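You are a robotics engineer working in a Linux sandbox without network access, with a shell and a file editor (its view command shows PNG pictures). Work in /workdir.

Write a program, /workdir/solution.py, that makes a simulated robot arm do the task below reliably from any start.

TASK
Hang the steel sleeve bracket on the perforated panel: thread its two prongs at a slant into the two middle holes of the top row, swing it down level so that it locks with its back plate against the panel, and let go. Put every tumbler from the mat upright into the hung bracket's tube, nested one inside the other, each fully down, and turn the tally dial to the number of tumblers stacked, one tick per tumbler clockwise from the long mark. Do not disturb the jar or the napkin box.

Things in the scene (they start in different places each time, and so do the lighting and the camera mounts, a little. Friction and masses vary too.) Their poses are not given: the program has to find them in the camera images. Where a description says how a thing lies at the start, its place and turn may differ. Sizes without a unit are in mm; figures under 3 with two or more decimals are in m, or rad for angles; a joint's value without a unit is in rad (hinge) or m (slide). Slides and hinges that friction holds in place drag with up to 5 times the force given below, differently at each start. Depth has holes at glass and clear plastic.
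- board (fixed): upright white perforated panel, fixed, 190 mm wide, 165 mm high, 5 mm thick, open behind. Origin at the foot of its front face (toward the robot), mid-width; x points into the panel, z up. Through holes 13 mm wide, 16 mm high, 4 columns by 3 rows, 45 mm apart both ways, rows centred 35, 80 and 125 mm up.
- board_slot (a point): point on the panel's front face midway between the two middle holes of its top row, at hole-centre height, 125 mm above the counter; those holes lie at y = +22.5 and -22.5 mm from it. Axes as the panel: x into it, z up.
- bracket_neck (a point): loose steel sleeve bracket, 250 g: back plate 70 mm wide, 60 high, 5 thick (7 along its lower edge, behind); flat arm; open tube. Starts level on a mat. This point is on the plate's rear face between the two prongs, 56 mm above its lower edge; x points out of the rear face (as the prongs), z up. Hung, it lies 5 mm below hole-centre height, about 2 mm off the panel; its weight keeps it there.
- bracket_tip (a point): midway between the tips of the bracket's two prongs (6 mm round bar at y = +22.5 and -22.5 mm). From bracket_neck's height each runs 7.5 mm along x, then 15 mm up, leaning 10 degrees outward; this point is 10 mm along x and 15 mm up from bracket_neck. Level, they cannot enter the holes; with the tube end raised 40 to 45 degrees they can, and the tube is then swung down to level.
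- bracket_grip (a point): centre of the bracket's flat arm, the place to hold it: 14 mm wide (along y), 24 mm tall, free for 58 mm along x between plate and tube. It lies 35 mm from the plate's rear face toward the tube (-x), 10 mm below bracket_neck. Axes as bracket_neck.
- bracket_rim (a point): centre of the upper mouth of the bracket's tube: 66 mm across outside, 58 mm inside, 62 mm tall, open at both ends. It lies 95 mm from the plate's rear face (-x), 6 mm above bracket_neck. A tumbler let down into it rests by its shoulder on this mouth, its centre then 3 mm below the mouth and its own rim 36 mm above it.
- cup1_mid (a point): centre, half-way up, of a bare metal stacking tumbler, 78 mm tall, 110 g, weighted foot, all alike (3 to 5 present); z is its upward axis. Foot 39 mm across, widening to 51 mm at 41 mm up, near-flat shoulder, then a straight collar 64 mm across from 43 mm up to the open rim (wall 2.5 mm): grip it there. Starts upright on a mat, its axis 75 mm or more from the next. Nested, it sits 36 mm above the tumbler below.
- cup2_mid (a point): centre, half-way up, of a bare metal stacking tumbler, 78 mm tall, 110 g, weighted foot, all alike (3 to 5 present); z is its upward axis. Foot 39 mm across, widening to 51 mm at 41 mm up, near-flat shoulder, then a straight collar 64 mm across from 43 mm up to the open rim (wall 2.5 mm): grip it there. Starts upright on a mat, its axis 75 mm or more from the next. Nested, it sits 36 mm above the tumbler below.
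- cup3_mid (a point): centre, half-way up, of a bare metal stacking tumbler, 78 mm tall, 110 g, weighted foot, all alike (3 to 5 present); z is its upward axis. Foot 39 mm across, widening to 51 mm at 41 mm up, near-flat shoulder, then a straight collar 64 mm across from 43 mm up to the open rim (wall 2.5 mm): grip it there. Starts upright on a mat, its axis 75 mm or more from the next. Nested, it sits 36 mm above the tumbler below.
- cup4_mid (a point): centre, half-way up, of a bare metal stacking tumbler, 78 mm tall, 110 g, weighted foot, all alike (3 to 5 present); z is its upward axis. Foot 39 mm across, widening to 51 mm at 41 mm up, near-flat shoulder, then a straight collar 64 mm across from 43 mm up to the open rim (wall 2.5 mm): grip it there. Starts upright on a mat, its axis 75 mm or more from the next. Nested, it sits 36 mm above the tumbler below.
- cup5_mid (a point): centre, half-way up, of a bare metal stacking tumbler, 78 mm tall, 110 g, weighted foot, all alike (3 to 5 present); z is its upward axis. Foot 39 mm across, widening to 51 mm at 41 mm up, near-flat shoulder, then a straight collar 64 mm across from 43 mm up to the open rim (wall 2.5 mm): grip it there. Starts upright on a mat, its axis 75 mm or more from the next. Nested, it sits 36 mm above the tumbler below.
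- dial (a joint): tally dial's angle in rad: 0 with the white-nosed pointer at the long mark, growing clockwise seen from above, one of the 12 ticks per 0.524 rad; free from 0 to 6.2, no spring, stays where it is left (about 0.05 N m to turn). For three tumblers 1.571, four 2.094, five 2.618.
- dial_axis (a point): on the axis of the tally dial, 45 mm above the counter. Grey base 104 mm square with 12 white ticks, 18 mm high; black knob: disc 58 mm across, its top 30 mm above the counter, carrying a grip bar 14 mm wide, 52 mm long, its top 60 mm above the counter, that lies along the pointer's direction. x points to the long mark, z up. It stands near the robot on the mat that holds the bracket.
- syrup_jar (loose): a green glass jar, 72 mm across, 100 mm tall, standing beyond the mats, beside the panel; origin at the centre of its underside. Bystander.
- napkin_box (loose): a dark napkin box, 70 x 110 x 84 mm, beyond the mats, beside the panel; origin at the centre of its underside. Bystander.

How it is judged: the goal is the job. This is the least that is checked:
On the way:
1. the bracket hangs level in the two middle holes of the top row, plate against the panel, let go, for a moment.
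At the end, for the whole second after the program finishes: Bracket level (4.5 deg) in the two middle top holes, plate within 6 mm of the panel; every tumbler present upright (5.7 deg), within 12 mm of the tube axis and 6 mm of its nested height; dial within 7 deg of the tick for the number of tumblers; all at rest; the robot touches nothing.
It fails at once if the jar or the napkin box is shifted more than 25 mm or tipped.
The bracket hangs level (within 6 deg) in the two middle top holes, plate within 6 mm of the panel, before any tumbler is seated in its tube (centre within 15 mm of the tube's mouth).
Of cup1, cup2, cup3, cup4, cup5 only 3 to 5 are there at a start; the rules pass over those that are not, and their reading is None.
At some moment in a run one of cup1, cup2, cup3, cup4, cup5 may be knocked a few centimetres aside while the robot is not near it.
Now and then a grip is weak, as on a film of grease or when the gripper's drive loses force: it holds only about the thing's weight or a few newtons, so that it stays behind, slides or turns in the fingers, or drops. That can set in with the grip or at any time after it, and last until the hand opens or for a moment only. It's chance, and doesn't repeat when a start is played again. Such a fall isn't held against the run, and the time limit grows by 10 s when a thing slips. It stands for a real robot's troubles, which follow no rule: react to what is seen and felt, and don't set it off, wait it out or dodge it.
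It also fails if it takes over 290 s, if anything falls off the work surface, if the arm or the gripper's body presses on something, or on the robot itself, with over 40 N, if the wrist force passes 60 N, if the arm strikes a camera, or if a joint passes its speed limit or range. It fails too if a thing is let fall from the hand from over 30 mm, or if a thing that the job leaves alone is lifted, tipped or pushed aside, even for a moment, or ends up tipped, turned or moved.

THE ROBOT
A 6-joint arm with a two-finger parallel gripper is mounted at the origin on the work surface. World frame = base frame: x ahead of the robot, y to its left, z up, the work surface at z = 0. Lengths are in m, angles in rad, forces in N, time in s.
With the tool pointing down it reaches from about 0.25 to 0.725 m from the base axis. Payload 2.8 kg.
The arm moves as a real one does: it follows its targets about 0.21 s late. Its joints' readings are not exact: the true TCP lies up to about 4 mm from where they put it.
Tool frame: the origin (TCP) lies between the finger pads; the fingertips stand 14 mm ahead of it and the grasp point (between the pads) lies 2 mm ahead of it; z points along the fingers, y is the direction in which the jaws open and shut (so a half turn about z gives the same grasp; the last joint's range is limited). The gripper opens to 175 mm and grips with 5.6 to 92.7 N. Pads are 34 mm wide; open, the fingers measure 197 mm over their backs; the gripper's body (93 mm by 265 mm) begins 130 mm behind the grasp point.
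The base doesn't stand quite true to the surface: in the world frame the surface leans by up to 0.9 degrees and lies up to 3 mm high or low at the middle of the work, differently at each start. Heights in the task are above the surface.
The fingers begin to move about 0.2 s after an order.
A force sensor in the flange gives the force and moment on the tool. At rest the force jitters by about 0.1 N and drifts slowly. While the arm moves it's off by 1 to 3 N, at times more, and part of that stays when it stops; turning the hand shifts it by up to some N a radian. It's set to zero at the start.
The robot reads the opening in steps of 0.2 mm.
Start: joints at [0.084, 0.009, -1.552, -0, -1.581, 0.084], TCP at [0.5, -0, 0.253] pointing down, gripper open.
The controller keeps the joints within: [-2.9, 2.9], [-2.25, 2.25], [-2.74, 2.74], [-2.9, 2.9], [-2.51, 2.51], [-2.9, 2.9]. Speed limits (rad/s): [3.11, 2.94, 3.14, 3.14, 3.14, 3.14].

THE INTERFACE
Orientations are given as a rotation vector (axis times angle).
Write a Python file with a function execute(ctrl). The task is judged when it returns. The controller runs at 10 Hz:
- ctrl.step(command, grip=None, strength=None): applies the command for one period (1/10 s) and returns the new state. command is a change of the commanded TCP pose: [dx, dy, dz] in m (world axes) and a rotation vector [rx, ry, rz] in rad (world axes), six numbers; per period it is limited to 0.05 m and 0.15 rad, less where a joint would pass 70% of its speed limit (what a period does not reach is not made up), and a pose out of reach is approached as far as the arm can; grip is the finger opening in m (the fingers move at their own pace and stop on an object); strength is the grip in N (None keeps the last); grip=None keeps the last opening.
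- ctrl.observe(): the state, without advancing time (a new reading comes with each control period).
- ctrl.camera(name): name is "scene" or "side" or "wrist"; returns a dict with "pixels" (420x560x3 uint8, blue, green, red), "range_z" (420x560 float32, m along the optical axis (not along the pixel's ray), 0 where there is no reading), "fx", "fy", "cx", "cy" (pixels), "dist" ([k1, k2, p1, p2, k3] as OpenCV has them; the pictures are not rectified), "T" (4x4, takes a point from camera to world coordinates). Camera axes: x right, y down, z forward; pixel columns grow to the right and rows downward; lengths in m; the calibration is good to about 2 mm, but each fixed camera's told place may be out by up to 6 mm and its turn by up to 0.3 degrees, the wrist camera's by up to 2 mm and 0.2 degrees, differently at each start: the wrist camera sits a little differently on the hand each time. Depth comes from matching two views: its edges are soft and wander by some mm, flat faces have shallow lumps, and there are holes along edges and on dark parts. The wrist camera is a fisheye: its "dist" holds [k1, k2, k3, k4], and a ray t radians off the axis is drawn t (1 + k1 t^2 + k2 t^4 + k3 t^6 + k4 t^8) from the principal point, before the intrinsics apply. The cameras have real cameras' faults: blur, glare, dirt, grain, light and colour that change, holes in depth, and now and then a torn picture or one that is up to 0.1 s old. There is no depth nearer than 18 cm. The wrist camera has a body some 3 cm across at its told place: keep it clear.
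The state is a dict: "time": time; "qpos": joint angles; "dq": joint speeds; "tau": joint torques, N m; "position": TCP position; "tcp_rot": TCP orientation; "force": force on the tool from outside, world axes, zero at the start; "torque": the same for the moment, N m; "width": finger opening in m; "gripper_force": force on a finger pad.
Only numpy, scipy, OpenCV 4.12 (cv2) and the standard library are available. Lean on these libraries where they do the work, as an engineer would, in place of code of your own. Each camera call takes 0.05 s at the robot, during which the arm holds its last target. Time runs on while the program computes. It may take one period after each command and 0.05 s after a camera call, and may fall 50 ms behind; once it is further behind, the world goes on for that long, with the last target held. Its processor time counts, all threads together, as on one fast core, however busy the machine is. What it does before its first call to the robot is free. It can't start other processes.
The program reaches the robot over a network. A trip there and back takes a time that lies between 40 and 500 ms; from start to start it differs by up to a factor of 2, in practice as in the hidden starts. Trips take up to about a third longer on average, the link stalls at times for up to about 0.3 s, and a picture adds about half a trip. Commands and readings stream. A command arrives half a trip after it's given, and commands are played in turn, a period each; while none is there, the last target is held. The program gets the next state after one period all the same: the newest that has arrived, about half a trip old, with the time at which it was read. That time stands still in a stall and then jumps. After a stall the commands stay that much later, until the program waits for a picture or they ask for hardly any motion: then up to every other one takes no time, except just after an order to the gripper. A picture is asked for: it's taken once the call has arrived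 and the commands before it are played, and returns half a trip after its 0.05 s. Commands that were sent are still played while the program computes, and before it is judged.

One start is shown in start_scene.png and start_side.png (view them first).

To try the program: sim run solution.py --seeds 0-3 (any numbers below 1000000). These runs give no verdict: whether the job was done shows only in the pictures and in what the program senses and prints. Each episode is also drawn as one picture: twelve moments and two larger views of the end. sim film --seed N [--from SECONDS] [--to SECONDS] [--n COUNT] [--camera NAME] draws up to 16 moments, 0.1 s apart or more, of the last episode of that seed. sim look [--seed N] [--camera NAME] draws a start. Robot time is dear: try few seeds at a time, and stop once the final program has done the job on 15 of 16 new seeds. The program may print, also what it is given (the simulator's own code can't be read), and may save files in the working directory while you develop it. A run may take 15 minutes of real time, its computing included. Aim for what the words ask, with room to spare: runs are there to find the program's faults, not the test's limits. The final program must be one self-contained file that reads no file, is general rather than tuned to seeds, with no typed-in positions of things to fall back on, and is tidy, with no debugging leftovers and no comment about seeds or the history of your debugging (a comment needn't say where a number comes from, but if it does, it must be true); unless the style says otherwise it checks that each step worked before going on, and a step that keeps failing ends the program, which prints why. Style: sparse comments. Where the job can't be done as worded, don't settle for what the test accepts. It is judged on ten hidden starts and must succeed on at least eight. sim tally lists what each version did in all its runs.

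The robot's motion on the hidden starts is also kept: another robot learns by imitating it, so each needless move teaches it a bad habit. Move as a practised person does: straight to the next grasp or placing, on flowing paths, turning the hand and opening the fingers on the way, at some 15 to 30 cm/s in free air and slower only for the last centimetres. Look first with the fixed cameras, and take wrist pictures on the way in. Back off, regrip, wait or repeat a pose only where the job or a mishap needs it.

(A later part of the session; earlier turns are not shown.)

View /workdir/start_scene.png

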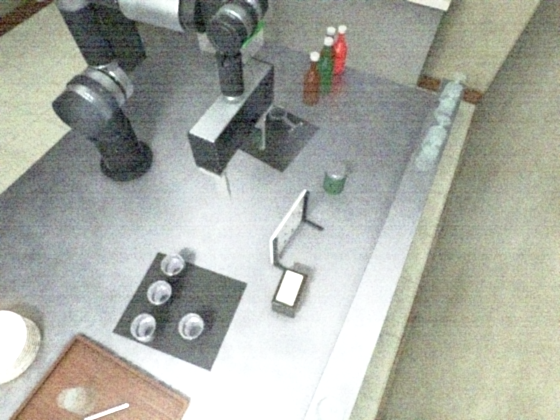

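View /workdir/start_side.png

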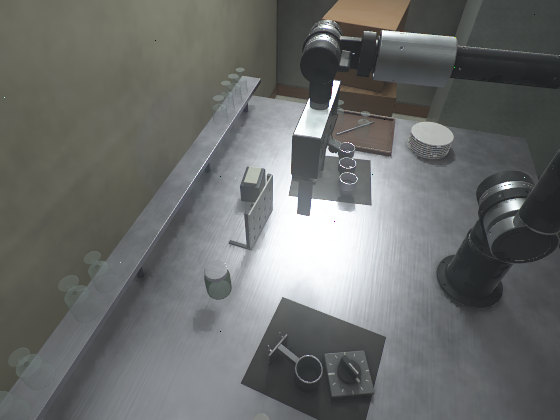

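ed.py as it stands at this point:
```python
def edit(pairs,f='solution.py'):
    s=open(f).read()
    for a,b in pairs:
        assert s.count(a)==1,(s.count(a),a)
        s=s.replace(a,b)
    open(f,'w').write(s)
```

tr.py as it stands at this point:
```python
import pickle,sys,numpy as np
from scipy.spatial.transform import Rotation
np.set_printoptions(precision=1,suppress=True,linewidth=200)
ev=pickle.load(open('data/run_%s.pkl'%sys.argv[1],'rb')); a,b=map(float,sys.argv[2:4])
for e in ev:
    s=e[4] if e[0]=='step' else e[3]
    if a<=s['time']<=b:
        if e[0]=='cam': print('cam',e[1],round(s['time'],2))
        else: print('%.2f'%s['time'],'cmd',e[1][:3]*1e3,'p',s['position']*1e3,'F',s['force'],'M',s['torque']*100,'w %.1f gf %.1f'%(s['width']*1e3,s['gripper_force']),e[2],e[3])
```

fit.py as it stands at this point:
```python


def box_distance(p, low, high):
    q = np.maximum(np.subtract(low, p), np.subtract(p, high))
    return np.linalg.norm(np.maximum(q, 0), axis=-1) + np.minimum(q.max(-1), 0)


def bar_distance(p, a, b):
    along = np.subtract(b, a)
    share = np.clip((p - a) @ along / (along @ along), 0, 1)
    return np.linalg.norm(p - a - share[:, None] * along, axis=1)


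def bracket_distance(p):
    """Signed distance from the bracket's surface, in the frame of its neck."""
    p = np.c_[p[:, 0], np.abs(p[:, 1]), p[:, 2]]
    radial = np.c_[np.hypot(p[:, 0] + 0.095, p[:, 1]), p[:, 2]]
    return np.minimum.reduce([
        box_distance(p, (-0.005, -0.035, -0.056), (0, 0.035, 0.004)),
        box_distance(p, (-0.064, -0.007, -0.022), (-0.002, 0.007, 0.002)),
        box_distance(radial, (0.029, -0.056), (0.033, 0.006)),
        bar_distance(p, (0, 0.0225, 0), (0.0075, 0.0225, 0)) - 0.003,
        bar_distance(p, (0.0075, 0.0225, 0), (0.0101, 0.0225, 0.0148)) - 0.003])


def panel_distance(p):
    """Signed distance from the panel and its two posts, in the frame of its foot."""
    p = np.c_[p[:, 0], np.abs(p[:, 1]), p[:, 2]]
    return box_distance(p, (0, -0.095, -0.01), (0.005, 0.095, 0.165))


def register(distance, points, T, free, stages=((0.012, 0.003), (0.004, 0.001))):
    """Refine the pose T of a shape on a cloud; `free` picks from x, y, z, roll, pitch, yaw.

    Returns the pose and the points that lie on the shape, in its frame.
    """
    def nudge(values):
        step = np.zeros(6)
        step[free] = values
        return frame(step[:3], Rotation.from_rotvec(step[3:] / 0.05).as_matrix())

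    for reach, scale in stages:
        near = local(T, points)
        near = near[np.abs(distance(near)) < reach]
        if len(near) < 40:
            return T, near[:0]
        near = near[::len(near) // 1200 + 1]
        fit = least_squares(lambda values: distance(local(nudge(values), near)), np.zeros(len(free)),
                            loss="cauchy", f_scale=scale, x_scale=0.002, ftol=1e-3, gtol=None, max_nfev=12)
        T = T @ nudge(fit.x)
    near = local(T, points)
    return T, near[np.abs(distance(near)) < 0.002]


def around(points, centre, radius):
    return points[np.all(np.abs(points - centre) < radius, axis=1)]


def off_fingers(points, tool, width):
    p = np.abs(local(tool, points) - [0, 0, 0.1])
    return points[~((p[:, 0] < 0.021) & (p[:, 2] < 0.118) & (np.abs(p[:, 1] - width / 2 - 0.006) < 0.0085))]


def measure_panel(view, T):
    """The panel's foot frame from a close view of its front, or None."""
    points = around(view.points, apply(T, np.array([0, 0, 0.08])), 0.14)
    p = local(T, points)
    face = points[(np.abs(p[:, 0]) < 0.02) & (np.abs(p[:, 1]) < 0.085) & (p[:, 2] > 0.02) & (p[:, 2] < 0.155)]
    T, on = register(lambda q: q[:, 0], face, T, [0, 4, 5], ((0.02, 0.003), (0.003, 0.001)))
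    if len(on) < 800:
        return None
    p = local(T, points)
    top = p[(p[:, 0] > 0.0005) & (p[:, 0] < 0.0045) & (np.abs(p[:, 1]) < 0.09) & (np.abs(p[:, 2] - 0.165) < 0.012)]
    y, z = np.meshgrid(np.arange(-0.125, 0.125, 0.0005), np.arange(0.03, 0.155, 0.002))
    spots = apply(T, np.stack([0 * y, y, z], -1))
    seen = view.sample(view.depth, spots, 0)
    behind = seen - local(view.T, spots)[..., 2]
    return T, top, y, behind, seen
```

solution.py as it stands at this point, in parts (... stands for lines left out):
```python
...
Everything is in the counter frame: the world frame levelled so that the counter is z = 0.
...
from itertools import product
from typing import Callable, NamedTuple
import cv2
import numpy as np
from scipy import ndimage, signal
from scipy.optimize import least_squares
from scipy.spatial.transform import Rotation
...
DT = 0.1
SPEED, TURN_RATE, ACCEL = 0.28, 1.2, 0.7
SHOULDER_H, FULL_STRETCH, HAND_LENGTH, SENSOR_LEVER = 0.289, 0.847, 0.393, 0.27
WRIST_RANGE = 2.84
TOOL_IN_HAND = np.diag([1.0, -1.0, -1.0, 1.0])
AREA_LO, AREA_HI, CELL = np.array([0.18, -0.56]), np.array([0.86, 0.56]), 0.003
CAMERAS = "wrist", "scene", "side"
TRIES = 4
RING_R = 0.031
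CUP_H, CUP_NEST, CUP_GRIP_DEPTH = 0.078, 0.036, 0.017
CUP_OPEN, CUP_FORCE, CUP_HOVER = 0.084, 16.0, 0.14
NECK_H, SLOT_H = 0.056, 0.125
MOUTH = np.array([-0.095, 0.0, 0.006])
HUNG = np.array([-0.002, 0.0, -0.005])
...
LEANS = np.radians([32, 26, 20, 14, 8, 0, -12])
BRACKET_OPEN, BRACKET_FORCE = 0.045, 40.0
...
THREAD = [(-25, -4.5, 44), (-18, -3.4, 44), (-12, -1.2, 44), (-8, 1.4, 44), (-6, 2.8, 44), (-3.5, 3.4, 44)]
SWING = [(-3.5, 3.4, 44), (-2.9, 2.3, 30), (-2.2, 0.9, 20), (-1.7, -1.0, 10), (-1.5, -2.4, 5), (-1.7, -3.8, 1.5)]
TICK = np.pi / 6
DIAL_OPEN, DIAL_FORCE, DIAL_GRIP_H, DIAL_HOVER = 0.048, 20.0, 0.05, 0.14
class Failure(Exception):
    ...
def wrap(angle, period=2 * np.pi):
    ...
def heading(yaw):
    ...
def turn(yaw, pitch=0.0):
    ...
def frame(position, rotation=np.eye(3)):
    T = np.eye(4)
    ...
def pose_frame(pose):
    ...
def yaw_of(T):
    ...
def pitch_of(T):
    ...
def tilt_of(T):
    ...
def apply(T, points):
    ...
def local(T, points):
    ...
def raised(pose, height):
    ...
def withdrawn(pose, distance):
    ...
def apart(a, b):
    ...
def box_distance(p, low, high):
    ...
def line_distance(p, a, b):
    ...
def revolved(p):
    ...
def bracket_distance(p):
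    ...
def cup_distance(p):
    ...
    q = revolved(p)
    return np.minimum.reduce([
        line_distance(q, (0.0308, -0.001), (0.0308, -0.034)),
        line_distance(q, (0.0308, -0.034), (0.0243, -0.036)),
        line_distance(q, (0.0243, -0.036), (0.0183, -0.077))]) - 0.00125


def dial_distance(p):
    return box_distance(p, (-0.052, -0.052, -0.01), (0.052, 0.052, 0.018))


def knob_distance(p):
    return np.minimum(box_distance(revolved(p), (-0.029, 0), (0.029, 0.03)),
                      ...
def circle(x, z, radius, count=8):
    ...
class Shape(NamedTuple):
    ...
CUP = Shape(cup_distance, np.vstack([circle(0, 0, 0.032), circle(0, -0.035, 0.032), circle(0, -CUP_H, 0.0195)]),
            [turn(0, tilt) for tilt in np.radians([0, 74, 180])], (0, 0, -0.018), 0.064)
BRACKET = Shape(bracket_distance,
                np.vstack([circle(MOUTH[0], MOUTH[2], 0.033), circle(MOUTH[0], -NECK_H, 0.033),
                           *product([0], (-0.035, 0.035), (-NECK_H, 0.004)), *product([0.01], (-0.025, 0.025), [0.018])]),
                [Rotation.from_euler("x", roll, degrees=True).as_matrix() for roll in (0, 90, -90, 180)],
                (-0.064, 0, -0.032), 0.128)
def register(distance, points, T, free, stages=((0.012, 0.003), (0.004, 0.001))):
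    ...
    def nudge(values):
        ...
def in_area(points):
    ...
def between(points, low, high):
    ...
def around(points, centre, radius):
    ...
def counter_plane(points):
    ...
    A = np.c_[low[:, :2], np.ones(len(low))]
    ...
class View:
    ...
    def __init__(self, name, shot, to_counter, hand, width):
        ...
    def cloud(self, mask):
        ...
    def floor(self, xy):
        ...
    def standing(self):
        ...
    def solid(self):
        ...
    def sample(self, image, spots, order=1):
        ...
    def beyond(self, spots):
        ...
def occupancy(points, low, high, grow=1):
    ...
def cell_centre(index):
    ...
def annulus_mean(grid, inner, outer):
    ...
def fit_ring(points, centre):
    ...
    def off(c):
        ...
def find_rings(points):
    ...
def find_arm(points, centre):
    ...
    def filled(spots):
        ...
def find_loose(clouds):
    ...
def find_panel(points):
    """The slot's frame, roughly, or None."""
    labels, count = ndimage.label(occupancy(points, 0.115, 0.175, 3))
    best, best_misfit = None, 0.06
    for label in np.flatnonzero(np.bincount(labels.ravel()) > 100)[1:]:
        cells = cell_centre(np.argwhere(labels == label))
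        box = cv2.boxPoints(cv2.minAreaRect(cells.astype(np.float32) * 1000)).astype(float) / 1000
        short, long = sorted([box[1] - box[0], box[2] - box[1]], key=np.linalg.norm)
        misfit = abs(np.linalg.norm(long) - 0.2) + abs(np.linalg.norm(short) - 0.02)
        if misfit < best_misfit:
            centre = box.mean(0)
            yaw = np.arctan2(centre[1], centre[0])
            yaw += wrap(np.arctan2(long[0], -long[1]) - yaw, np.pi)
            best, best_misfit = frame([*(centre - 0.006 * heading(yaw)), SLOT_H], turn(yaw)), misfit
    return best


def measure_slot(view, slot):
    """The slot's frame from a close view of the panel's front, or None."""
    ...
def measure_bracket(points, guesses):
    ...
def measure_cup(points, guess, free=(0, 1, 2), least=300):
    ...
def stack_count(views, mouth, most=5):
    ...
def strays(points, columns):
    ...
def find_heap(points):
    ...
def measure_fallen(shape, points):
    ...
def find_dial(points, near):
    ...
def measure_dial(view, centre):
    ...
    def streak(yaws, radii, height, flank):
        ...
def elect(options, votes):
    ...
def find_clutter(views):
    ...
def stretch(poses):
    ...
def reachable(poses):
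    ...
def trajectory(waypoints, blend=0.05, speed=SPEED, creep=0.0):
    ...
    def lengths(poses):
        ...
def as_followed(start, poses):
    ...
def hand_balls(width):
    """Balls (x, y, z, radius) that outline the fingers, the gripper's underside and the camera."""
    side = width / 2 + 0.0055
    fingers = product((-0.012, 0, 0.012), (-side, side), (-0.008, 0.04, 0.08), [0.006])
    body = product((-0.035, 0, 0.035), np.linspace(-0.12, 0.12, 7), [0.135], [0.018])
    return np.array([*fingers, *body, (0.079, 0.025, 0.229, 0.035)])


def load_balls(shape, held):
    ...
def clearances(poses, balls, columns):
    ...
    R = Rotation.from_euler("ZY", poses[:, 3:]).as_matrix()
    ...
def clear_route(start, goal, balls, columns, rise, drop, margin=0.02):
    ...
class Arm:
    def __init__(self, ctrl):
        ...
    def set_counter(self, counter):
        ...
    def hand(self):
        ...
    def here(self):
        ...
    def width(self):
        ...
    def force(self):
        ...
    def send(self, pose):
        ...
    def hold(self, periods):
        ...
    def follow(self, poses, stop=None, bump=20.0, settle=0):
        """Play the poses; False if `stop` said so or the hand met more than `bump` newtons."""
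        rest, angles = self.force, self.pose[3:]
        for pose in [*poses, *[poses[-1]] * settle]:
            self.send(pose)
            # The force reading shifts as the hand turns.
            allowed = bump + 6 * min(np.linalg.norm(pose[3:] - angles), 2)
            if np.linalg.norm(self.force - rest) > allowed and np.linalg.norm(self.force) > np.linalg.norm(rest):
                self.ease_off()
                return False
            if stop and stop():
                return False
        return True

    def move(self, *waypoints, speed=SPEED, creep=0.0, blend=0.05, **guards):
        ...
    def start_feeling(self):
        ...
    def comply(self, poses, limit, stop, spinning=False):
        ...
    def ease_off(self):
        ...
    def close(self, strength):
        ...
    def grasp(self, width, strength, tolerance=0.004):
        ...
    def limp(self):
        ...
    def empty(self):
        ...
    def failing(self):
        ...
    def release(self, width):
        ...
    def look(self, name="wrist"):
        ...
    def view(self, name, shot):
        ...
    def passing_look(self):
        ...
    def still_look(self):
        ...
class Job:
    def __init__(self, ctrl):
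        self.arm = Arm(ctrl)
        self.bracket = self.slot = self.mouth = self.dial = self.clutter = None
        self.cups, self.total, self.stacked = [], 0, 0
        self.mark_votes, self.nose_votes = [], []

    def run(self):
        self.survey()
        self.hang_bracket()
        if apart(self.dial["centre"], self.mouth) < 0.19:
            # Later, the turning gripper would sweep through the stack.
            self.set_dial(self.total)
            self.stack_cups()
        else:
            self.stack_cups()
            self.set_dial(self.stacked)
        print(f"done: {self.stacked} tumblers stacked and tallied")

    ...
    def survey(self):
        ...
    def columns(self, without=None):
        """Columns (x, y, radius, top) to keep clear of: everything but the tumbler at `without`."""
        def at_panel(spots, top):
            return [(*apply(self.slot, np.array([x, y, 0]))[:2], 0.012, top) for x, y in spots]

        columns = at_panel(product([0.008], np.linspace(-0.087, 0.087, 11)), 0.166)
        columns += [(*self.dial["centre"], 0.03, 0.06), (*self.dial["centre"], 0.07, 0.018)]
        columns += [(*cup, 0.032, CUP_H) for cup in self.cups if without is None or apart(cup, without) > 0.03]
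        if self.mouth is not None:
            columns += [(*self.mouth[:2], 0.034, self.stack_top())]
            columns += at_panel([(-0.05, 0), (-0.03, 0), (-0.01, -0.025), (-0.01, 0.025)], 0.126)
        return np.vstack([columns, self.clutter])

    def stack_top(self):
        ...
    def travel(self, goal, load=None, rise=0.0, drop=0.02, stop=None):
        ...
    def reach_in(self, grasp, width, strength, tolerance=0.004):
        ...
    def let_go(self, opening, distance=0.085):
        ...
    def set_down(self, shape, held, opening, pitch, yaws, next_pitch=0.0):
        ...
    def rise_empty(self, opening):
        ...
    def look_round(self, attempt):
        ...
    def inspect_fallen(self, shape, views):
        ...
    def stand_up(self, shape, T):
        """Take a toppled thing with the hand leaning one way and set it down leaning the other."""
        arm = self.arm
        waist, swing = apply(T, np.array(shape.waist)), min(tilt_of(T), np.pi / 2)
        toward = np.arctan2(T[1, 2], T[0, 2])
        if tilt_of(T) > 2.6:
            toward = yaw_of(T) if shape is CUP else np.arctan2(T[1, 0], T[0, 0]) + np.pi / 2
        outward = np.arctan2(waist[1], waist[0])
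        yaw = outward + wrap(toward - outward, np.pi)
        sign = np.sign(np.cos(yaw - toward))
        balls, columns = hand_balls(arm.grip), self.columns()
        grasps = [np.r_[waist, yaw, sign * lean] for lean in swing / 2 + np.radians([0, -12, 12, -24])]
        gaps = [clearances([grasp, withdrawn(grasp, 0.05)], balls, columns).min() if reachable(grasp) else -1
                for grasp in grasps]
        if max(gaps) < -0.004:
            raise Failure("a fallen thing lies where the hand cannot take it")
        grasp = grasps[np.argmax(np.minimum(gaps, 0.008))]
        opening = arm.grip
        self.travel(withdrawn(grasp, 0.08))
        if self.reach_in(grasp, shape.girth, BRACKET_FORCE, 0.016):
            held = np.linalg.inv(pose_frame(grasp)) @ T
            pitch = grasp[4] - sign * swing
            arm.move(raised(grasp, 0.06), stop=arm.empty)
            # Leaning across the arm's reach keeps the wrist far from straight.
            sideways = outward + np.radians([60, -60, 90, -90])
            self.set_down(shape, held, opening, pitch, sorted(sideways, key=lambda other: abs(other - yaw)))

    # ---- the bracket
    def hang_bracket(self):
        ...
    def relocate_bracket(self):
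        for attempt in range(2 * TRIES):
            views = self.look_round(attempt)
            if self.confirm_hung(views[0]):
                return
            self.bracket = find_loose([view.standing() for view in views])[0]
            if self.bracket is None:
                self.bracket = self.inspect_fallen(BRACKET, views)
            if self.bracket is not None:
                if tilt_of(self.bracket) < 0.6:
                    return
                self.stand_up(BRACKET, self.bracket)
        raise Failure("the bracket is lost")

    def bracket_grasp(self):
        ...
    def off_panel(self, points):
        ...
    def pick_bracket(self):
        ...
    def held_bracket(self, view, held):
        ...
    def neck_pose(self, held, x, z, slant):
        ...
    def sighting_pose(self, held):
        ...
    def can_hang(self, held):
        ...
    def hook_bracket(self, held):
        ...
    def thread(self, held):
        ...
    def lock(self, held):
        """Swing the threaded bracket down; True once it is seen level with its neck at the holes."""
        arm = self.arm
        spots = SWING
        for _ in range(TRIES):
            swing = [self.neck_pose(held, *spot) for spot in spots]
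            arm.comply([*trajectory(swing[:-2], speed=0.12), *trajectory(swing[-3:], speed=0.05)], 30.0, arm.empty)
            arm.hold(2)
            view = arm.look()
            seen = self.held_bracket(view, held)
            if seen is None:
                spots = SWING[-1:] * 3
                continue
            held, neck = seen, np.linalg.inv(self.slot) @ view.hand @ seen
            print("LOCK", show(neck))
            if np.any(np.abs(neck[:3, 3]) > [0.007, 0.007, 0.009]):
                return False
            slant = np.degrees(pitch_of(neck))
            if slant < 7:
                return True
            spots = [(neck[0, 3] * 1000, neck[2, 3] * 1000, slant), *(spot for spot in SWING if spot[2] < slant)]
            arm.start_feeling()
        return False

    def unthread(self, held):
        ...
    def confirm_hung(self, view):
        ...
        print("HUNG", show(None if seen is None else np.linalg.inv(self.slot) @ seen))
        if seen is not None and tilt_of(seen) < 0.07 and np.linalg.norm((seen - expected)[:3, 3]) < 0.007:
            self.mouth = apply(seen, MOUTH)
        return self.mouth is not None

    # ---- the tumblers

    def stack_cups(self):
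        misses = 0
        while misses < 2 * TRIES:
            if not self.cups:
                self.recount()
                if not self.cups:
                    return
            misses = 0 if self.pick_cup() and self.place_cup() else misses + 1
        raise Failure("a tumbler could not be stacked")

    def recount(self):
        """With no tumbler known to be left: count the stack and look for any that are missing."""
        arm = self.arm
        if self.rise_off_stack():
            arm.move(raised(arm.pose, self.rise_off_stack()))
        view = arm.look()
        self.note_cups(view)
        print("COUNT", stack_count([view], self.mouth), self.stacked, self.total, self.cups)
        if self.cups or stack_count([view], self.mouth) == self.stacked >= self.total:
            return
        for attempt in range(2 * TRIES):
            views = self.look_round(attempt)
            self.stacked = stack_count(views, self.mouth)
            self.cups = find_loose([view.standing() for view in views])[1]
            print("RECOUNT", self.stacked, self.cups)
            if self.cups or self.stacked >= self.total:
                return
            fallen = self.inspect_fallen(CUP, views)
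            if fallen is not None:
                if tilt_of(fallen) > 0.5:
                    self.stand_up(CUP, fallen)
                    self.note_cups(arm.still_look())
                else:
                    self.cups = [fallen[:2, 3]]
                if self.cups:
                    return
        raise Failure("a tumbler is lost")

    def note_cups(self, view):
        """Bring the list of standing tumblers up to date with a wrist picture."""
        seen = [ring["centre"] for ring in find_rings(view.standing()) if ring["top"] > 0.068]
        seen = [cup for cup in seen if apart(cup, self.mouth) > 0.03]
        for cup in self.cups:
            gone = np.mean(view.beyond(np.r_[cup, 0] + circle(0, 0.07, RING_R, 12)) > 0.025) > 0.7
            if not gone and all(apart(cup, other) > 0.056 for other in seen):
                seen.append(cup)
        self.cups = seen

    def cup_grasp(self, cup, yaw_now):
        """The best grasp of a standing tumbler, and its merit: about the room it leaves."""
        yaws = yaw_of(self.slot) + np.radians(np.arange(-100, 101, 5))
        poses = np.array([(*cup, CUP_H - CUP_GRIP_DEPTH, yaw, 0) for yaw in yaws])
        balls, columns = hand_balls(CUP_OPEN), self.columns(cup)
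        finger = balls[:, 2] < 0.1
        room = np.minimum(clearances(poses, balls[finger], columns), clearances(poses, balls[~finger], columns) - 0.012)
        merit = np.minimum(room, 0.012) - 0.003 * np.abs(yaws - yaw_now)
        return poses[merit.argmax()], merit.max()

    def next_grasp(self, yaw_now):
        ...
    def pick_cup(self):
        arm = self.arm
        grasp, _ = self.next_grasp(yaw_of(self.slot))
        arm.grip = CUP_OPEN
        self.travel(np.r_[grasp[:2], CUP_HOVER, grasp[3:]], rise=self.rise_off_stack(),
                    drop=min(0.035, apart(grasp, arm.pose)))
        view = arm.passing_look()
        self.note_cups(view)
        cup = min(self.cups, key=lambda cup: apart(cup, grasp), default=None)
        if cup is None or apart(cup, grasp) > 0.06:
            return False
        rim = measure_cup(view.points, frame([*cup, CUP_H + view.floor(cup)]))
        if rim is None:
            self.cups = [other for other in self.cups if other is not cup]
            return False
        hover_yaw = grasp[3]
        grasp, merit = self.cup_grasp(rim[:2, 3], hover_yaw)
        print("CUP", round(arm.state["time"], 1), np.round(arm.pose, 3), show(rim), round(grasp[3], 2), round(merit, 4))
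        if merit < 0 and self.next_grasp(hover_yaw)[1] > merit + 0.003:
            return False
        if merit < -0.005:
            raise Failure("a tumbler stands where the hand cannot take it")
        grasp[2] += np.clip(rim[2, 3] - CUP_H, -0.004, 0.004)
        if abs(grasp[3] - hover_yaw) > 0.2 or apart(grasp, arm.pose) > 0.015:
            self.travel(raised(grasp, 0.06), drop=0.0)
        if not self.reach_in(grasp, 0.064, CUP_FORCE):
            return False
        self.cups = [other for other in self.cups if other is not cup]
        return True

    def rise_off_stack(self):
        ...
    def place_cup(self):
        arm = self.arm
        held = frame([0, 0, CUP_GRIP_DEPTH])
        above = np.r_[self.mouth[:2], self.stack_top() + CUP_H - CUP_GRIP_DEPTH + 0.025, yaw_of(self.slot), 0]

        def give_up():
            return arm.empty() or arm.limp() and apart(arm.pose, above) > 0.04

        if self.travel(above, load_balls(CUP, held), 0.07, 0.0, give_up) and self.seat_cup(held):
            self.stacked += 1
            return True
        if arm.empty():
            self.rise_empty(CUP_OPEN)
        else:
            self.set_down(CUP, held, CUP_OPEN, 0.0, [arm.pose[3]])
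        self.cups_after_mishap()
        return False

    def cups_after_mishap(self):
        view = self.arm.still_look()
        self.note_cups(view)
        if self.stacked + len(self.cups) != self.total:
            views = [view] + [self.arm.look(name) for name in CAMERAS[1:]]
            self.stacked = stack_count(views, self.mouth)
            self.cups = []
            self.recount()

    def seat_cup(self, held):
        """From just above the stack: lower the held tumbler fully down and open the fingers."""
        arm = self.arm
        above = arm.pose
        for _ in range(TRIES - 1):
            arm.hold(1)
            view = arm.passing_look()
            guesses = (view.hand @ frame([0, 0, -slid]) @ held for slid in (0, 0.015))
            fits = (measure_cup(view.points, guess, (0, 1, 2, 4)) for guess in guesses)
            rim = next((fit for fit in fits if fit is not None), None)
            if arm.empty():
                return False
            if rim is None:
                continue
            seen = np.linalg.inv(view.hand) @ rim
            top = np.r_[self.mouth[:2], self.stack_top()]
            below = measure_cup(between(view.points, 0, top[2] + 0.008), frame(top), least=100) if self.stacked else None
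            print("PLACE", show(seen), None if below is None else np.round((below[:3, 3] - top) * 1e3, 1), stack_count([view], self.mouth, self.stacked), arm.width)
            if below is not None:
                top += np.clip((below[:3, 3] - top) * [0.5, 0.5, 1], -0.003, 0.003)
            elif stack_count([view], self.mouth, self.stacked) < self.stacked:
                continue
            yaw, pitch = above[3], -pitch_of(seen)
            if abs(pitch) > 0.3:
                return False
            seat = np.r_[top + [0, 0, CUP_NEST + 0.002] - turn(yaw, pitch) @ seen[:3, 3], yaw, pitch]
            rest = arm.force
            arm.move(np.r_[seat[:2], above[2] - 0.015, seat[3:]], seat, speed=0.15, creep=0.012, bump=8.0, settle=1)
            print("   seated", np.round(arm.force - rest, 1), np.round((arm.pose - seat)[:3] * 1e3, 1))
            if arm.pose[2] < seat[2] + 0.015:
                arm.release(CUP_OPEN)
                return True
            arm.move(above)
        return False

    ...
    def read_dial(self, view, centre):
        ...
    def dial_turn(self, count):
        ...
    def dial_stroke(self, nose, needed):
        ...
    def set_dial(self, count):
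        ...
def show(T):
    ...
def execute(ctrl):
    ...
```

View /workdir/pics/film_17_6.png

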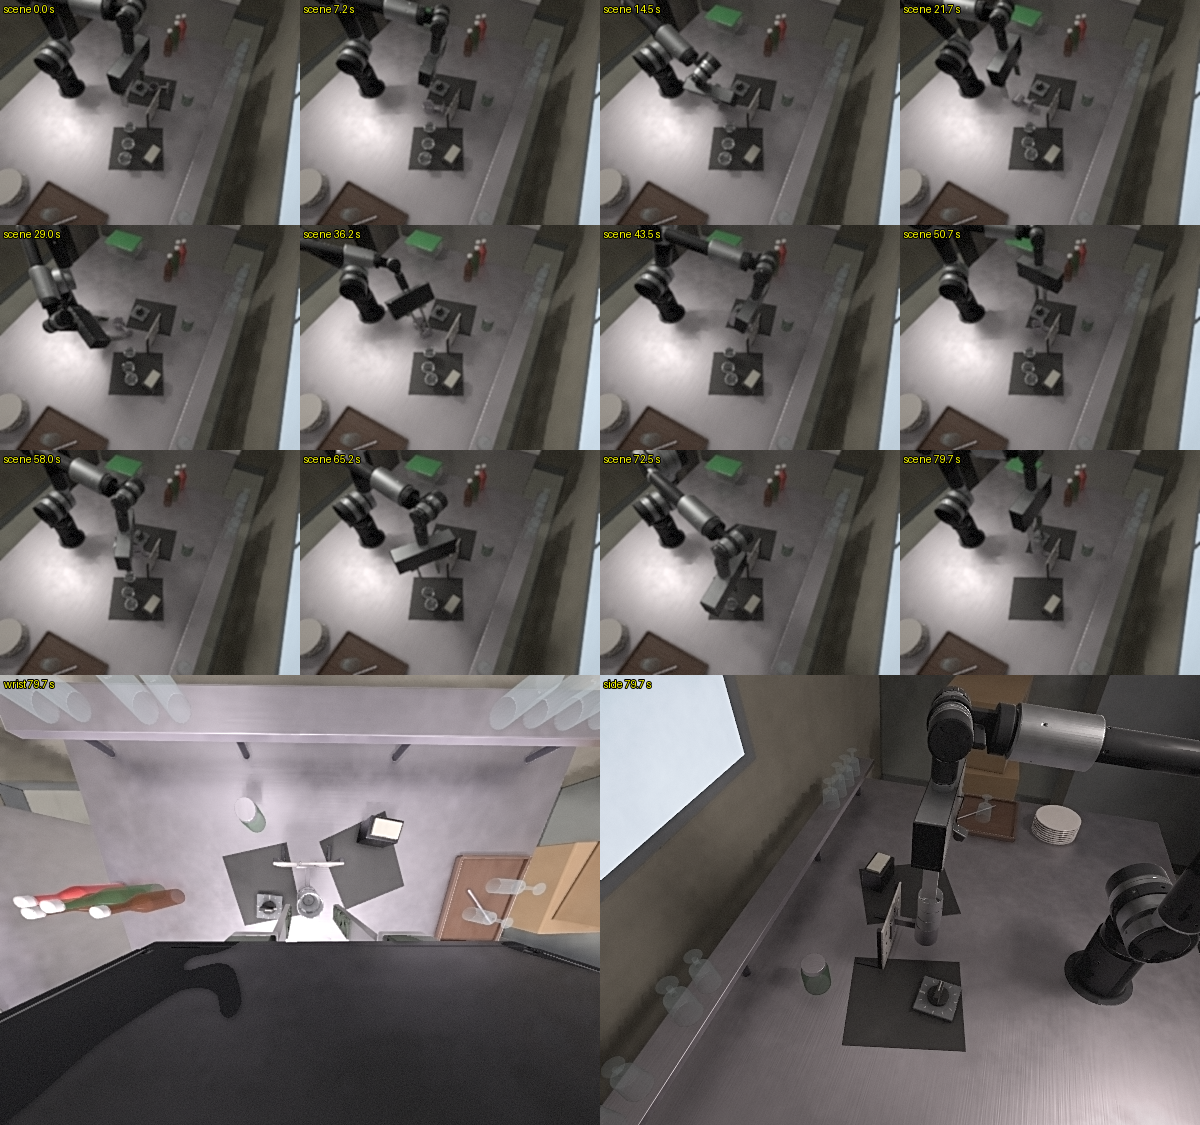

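```bash
cd /workdir; python3 - <<'E'
from ed import edit
s=open('solution.py').read()
a=s.index("    def stack_cups(self):"); b=s.index("    def note_cups(self")
s=s[:a]+'''    def stack_cups(self):
        misses = 0
        while misses < 2 * TRIES:
            if not self.cups:
                self.check_stack()
                if not self.cups:
                    return
            misses = 0 if self.pick_cup() and self.place_cup() else misses + 1
        raise Failure("a tumbler could not be stacked")

    def check_stack(self):
        """With no tumbler known to be left: see that the stack holds them all."""
        arm = self.arm
        if self.rise_off_stack():
            arm.move(raised(arm.pose, self.rise_off_stack()))
        view = arm.look()
        self.note_cups(view)
        print("COUNT", stack_count([view], self.mouth), self.stacked, self.total, self.cups)
        if stack_count([view], self.mouth) != self.stacked or self.stacked + len(self.cups) < self.total:
            self.account_for_cups()

    def account_for_cups(self):
        """Look until every tumbler is in the stack or standing, and stand up those that lie."""
        self.strewn = []
        for attempt in range(2 * TRIES):
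            views = self.look_round(attempt)
            self.stacked = stack_count(views, self.mouth)
            self.cups = find_loose([view.standing() for view in views])[1]
            print("RECOUNT", self.stacked, self.cups)
            fallen = None
            if self.stacked + len(self.cups) < self.total:
                fallen = self.inspect_fallen(CUP, views)
            if fallen is not None and tilt_of(fallen) < 0.5:
                self.cups.append(fallen[:2, 3])
            elif fallen is not None and self.stand_up(CUP, fallen):
                self.note_cups(self.arm.still_look())
            elif fallen is not None:
                if not self.cups:
                    raise Failure("a fallen tumbler lies where the hand cannot take it")
                # Hemmed in: its neighbours go first.
                self.strewn = [(*apply(fallen, np.array([0, 0, z]))[:2], 0.034, 0.072) for z in (-0.015, -0.055)]
                return
            if self.stacked + len(self.cups) >= self.total:
                return
        raise Failure("a tumbler is lost")

'''+s[b:]
a=s.index("    def cups_after_mishap"); b=s.index("    def seat_cup")
s=s[:a]+s[b:]
open('solution.py','w').write(s)
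edit([
("        self.cups_after_mishap()\n","""        self.note_cups(arm.still_look())
        if self.stacked + len(self.cups) != self.total:
            self.account_for_cups()
"""),
("self.cups, self.total, self.stacked = [], 0, 0","self.cups, self.strewn, self.total, self.stacked = [], [], 0, 0"),
("return np.vstack([columns, self.clutter])","return np.vstack([columns + self.strewn, self.clutter])"),
("""            raise Failure("a fallen thing lies where the hand cannot take it")
""","""            return False
"""),
("""set it down leaning the other.\"\"\"""","""set it down leaning the other.

        False if there is no room to take it.
        \"\"\""""),
("""key=lambda other: abs(other - yaw)))
""","""key=lambda other: abs(other - yaw)))
        return True
"""),
("""                self.stand_up(BRACKET, self.bracket)
""","""                if not self.stand_up(BRACKET, self.bracket):
                    raise Failure("the fallen bracket lies where the hand cannot take it")
"""),
("""        if apart(self.dial["centre"], self.mouth) < 0.19:
            # Later, the turning gripper would sweep through the stack.
            self.set_dial(self.total)
            self.stack_cups()
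        else:
            self.stack_cups()
            self.set_dial(self.stacked)
""","""        # Next to the tube, the dial goes first: the turning gripper would sweep through the stack.
        dial_first = apart(self.dial["centre"], self.mouth) < 0.19
        if dial_first:
            self.set_dial(self.total)
        self.stack_cups()
        if not dial_first:
            self.set_dial(self.stacked)
        elif self.stacked != self.total:
            raise Failure("the dial's count is wrong and the stack is in the way")
"""),
# exact body
("""    body = product((-0.035, 0, 0.035), np.linspace(-0.12, 0.12, 7), [0.135], [0.018])
    return np.array([*fingers, *body, (0.079, 0.025, 0.229, 0.035)])
""","""    edges = product((-0.0405, 0.0405), np.linspace(-0.1265, 0.1265, 17), [0.134], [0.006])
    ends = product((-0.024, -0.008, 0.008, 0.024), (-0.1265, 0.1265), [0.134], [0.006])
    flanks = product((-0.0345, 0.0345), np.linspace(-0.12, 0.12, 9), [0.175], [0.012])
    middle = product([0], np.linspace(-0.09, 0.09, 5), [0.148], [0.02])
    return np.array([*fingers, *edges, *ends, *flanks, *middle, (0.079, 0.025, 0.229, 0.035)])
"""),
("""        def at_panel(spots, top):
            return [(*apply(self.slot, np.array([x, y, 0]))[:2], 0.012, top) for x, y in spots]

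        columns = at_panel(product([0.008], np.linspace(-0.087, 0.087, 11)), 0.166)
""","""        def at_panel(spots, radius, top):
            return [(*apply(self.slot, np.array([x, y, 0]))[:2], radius, top) for x, y in spots]

        columns = at_panel(product([0.004], np.linspace(-0.09, 0.09, 19)), 0.006, 0.165)
        columns += at_panel([(0.011, -0.089), (0.011, 0.089)], 0.008, 0.165)
"""),
("(-0.01, 0.025)], 0.126)","(-0.01, 0.025)], 0.012, 0.126)"),
("""def dial_distance(p):""","""def panel_distance(p):
    \"\"\"The sheet and its two posts; origin at the slot.\"\"\"
    p = np.c_[p[:, 0], np.abs(p[:, 1]), p[:, 2]]
    return np.minimum(box_distance(p, (0, -0.095, -SLOT_H), (0.005, 0.095, 0.04)),
                      box_distance(p, (0.002, 0.083, -SLOT_H), (0.017, 0.095, 0.04)))


def dial_distance(p):"""),
("""    labels, count = ndimage.label(""","""    labels, _ = ndimage.label("""),
("""turn(yaw)), misfit
    return best
""","""turn(yaw)), misfit
    if best is None:
        return None
    sheet = between(around(points, best[:3, 3], 0.13), 0.09, 0.175)
    return register(panel_distance, sheet, best, [0, 1, 5], ((0.02, 0.006), (0.008, 0.002)))[0]
"""),
("""    def cup_grasp(self, cup, yaw_now):
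        \"\"\"The best grasp of a standing tumbler, and its merit: about the room it leaves.\"\"\"""","""    def cup_grasp(self, cup, yaw_now, enough=0.012):
        \"\"\"The best grasp of a standing tumbler, and its merit: the room it leaves, less a toll for turning.\"\"\""""),
("np.minimum(room, 0.012) - 0.003","np.minimum(room, enough) - 0.003"),
("self.cup_grasp(rim[:2, 3], hover_yaw)","self.cup_grasp(rim[:2, 3], hover_yaw, 0.006)"),
("clearances(poses, balls[~finger], columns) - 0.012)","clearances(poses, balls[~finger], columns) - 0.008)"),
("> [0.007, 0.007, 0.009]","> [0.009, 0.007, 0.009]"),
])
E
cat > t8.py <<'E'
from solution import *
import pickle,time,glob,io,contextlib
class Fake:
    def __init__(s,ev): s.d={}; [s.d.setdefault(e[1],e[2]) for e in ev if e[0]=='cam']; s.s=ev[0][3]
    def observe(s): return s.s
    def camera(s,n): return s.d[n]
if __name__=='__main__':
  for f in sorted(glob.glob('data/run_*')):
    ev=pickle.load(open(f,'rb')); j=Job(Fake(ev)); t=time.process_time()
    with contextlib.redirect_stdout(io.StringIO()): j.survey()
    print(f,round(time.process_time()-t,2),show(j.slot),len(j.cups),len(j.clutter),end=' '); j.bracket_grasp()
E
python3 t8.py; python3 tr.py 0.87390 13 17.2 | cut -c1-120
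```

```text
data/run_0.83547.pkl 1.01 [635.1, -86.1, 125.0, -5.3, 0.0, 0.0] 4 162 LEAN [4. 4. 4. 4. 4. 4. 4.]
data/run_0.83788.pkl 0.74 [645.3, -37.7, 125.0, -5.6, 0.0, 0.0] 4 156 LEAN [4. 4. 4. 4. 4. 4. 4.]
data/run_0.84828.pkl 0.78 [588.0, 40.9, 125.0, 0.6, 0.0, 0.0] 3 169 LEAN [4. 2. 3. 4. 4. 4. 4.]
data/run_0.85086.pkl 0.78 [706.7, -73.5, 125.0, -3.7, 0.0, 0.0] 4 134 LEAN [4. 4. 4. 4. 4. 4. 4.]
data/run_0.85169.pkl 0.75 [554.7, -33.2, 125.0, 0.1, 0.0, 0.0] 5 118 LEAN [4. 4. 4. 4. 4. 4. 4.]
data/run_0.86068.pkl 0.72 [679.4, -63.3, 125.0, -7.3, 0.0, 0.0] 3 166 LEAN [4. 4. 4. 4. 4. 4. 4.]
data/run_0.87390.pkl 0.74 [603.4, 83.3, 125.0, 5.6, 0.0, 0.0] 5 170 LEAN [4. 4. 4. 4. 4. 4. 4.]
13.08 cmd [1.7 0.2 0.5] p [555.6  78.  138.8] F [ 0.3  0.1 -2.7] M [  6.6 -61.2  -0.4] w 13.9 gf 39.9 0.0 40.0
13.18 cmd [1.7 0.2 0.6] p [557.3  78.3 139. ] F [ 0.8  0.4 -3. ] M [  6.8 -62.4  -1.6] w 13.9 gf 39.9 0.0 40.0
13.28 cmd [1.6 0.2 0.7] p [559.   78.5 139.1] F [ 0.8  1.  -2.7] M [  6.1 -63.   -1.7] w 13.9 gf 39.9 0.0 40.0
13.38 cmd [1.6 0.2 0.8] p [560.5  78.7 139.4] F [ 0.5 -0.1 -2.3] M [  7.  -62.2   0.2] w 13.9 gf 39.9 0.0 40.0
13.49 cmd [1.5 0.2 0.9] p [562.5  78.9 140. ] F [ 0.3 -0.4 -2.3] M [  5.9 -51.2  -0.7] w 13.9 gf 39.9 0.0 40.0
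13.59 cmd [1.5 0.1 1. ] p [563.8  79.  140.7] F [-0.6  0.3 -0.5] M [  2.1 -16.8  -1.3] w 13.9 gf 39.9 0.0 40.0
13.69 cmd [1.5 0.1 1. ] p [565.2  79.1 141.5] F [-1.9  0.7 -0.4] M [-1.3 16.6 -2.2] w 13.9 gf 39.9 0.0 40.0
13.78 cmd [1.6 0.2 0.8] p [566.5  79.3 142.4] F [-3.   0.8  1.1] M [-5.4 54.5 -2.8] w 13.9 gf 39.9 0.0 40.0
13.89 cmd [1.6 0.2 0.5] p [567.8  79.4 143.4] F [-5.  -0.2  2.1] M [-13.  113.1  -2.5] w 13.9 gf 39.9 0.0 40.0
13.98 cmd [-0.4 -0.  -0.6] p [570.1  79.7 144.3] F [-0.1  0.1 -1. ] M [  5.4 -42.8  -1.6] w 13.9 gf 39.9 0.0 40.0
14.08 cmd [-0.5 -0.1 -1.5] p [571.9  80.  144.5] F [-3.   0.9 -2.6] M [ 8.9 32.1 -3.9] w 13.9 gf 39.9 0.0 40.0
14.18 cmd [-0.6 -0.1 -1.6] p [571.9  79.9 144.1] F [-3.6  0.   4.5] M [-11.7  98.3  -3.7] w 13.9 gf 39.9 0.0 40.0
14.28 cmd [-0.6 -0.1 -1.5] p [571.6  79.9 143.3] F [-6.2 -0.5 11.1] M [-26.  183.7  -2. ] w 13.9 gf 39.9 0.0 40.0
14.38 cmd [-0.7 -0.  -1.3] p [571.1  79.7 142.1] F [-6.   2.6  5.4] M [ 45.5 176.4  -3.1] w 13.9 gf 39.9 0.0 40.0
14.48 cmd [-0.6 -0.  -1.6] p [570.4  79.1 140.7] F [-5.8  1.5  0.7] M [ 15.6 150.5   1.3] w 13.9 gf 39.9 0.0 40.0
14.58 cmd [-0.5 -0.  -1.8] p [569.8  78.9 139.1] F [-5.1  1.2 -2.3] M [-10.1 132.8   1.4] w 13.9 gf 40.0 0.0 40.0
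14.69 cmd [-0.3 -0.  -1.9] p [569.2  78.7 137.4] F [-4.  -0.1 -2.6] M [  1.6 130.1   6.7] w 13.9 gf 40.0 0.0 40.0
14.75 cmd [-0.2 -0.  -2. ] p [568.9  78.7 136.5] F [-3.7  0.5 -3.7] M [  0.3 130.6   7.4] w 13.9 gf 40.0 0.0 40.0
14.89 cmd [-0.1 -0.  -2. ] p [568.2  78.6 134.1] F [-4.7  0.2 -3.4] M [  8.4 143.6  10.6] w 13.9 gf 40.0 0.0 40.0
14.97 cmd [-0.1  0.  -2.1] p [568.   78.5 132.6] F [-4.4  0.9 -1.9] M [  1.4 154.6  10.4] w 13.9 gf 40.0 0.0 40.0
15.09 cmd [-0.1  0.  -1.9] p [567.7  78.3 130.2] F [-3.7  0.4 -1.7] M [ -5.1 167.6  10. ] w 13.9 gf 40.0 0.0 40.0
15.18 cmd [-0.1  0.  -0.9] p [567.5  78.1 128.3] F [-4.3  0.3 -3.1] M [ -8.  171.8   9.3] w 13.9 gf 40.0 0.0 40.0
15.28 cmd [-0.1  0.  -0.7] p [567.4  78.  126.3] F [-2.9  0.7 -3.2] M [-11.3 155.2   8.1] w 13.9 gf 40.0 0.0 40.0
15.39 cmd [ 0.   0.  -0.9] p [567.4  78.  125. ] F [-2.   0.2 -4.6] M [-16.4 127.2   2.3] w 13.9 gf 40.0 0.0 40.0
15.49 cmd [ 0.1  0.  -0.9] p [567.5  78.  124.1] F [-1.8  0.1 -3. ] M [-18.6 139.8   2.1] w 13.9 gf 40.0 0.0 40.0
15.59 cmd [ 0.1  0.  -0.9] p [567.5  78.  122.9] F [-4.2  0.2 -3.1] M [-18.2 183.6   7.6] w 13.9 gf 40.0 0.0 40.0
15.69 cmd [-0.1  0.  -1. ] p [567.6  78.2 121.8] F [-4.3 -1.2 -3.4] M [-40.6 211.6  -2.6] w 13.9 gf 40.0 0.0 40.0
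15.78 cmd [-0.1  0.  -1. ] p [567.6  78.5 121.1] F [-4.2 -1.6 -3.9] M [-45.8 223.2  -7.1] w 13.9 gf 40.0 0.0 40.0
15.89 cmd [-0.1  0.  -1. ] p [567.7  78.9 120.1] F [-4.3 -1.2 -2.8] M [-40.5 222.4  -5.1] w 13.9 gf 40.0 0.0 40.0
15.99 cmd [-0.1  0.  -0.8] p [567.8  79.  119.3] F [-4.5 -0.7 -3.8] M [-32.2 218.6  -0.3] w 13.9 gf 40.0 0.0 40.0
16.09 cmd [0. 0. 0.] p [567.9  79.1 118.5] F [-5.  -1.2 -3.5] M [-33.5 216.6  -0.3] w 13.9 gf 40.0 0.0 40.0
16.18 cmd [0. 0. 0.] p [568.   79.2 117.8] F [-3.4 -1.  -4.2] M [-37.5 203.   -6. ] w 13.9 gf 40.0 0.0 40.0
cam wrist 16.4
16.49 cmd [0. 0. 0.] p [567.3  79.5 116.6] F [-7.4 -0.4 -2.5] M [-38.6 309.2   1.5] w 13.9 gf 40.0 0.045 40.0
16.60 cmd [0. 0. 0.] p [567.3  79.5 116.5] F [-7.4 -0.5 -2.4] M [-36.5 313.3   2.8] w 13.9 gf 40.0 0.045 40.0
16.70 cmd [0. 0. 0.] p [567.2  79.5 116.4] F [-7.2 -0.6 -2.4] M [-36.2 315.6   2.8] w 13.9 gf 40.0 0.045 40.0
16.81 cmd [0. 0. 0.] p [569.4  80.1 118. ] F [-0.8  0.4 -1.7] M [-10.7  99.3   0.9] w 31.4 gf 0.0 0.045 40.0
16.90 cmd [-2.3 -0.2  4. ] p [569.5  80.1 118.2] F [-0.7  0.1 -1.9] M [-12.4  99.    0.3] w 43.1 gf 0.0 0.045 40.0
17.01 cmd [-5.3 -0.5  9.2] p [569.5  80.1 118.3] F [-0.6  0.  -2.1] M [-12.8 101.7   0.6] w 44.8 gf 0.0 0.045 40.0
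17.11 cmd [-8.3 -0.8 14.5] p [569.5  80.4 120.3] F [ 1.1  1.1 -1.9] M [-9.7 93.7  0.8] w 44.9 gf 0.0 0.045 40.0
17.20 cmd [-10.5  -1.   18.4] p [566.5  79.6 124.5] F [ 0.8  0.6 -2.7] M [-12.   97.   -0.3] w 44.9 gf 0.0 0.045 40.0
```

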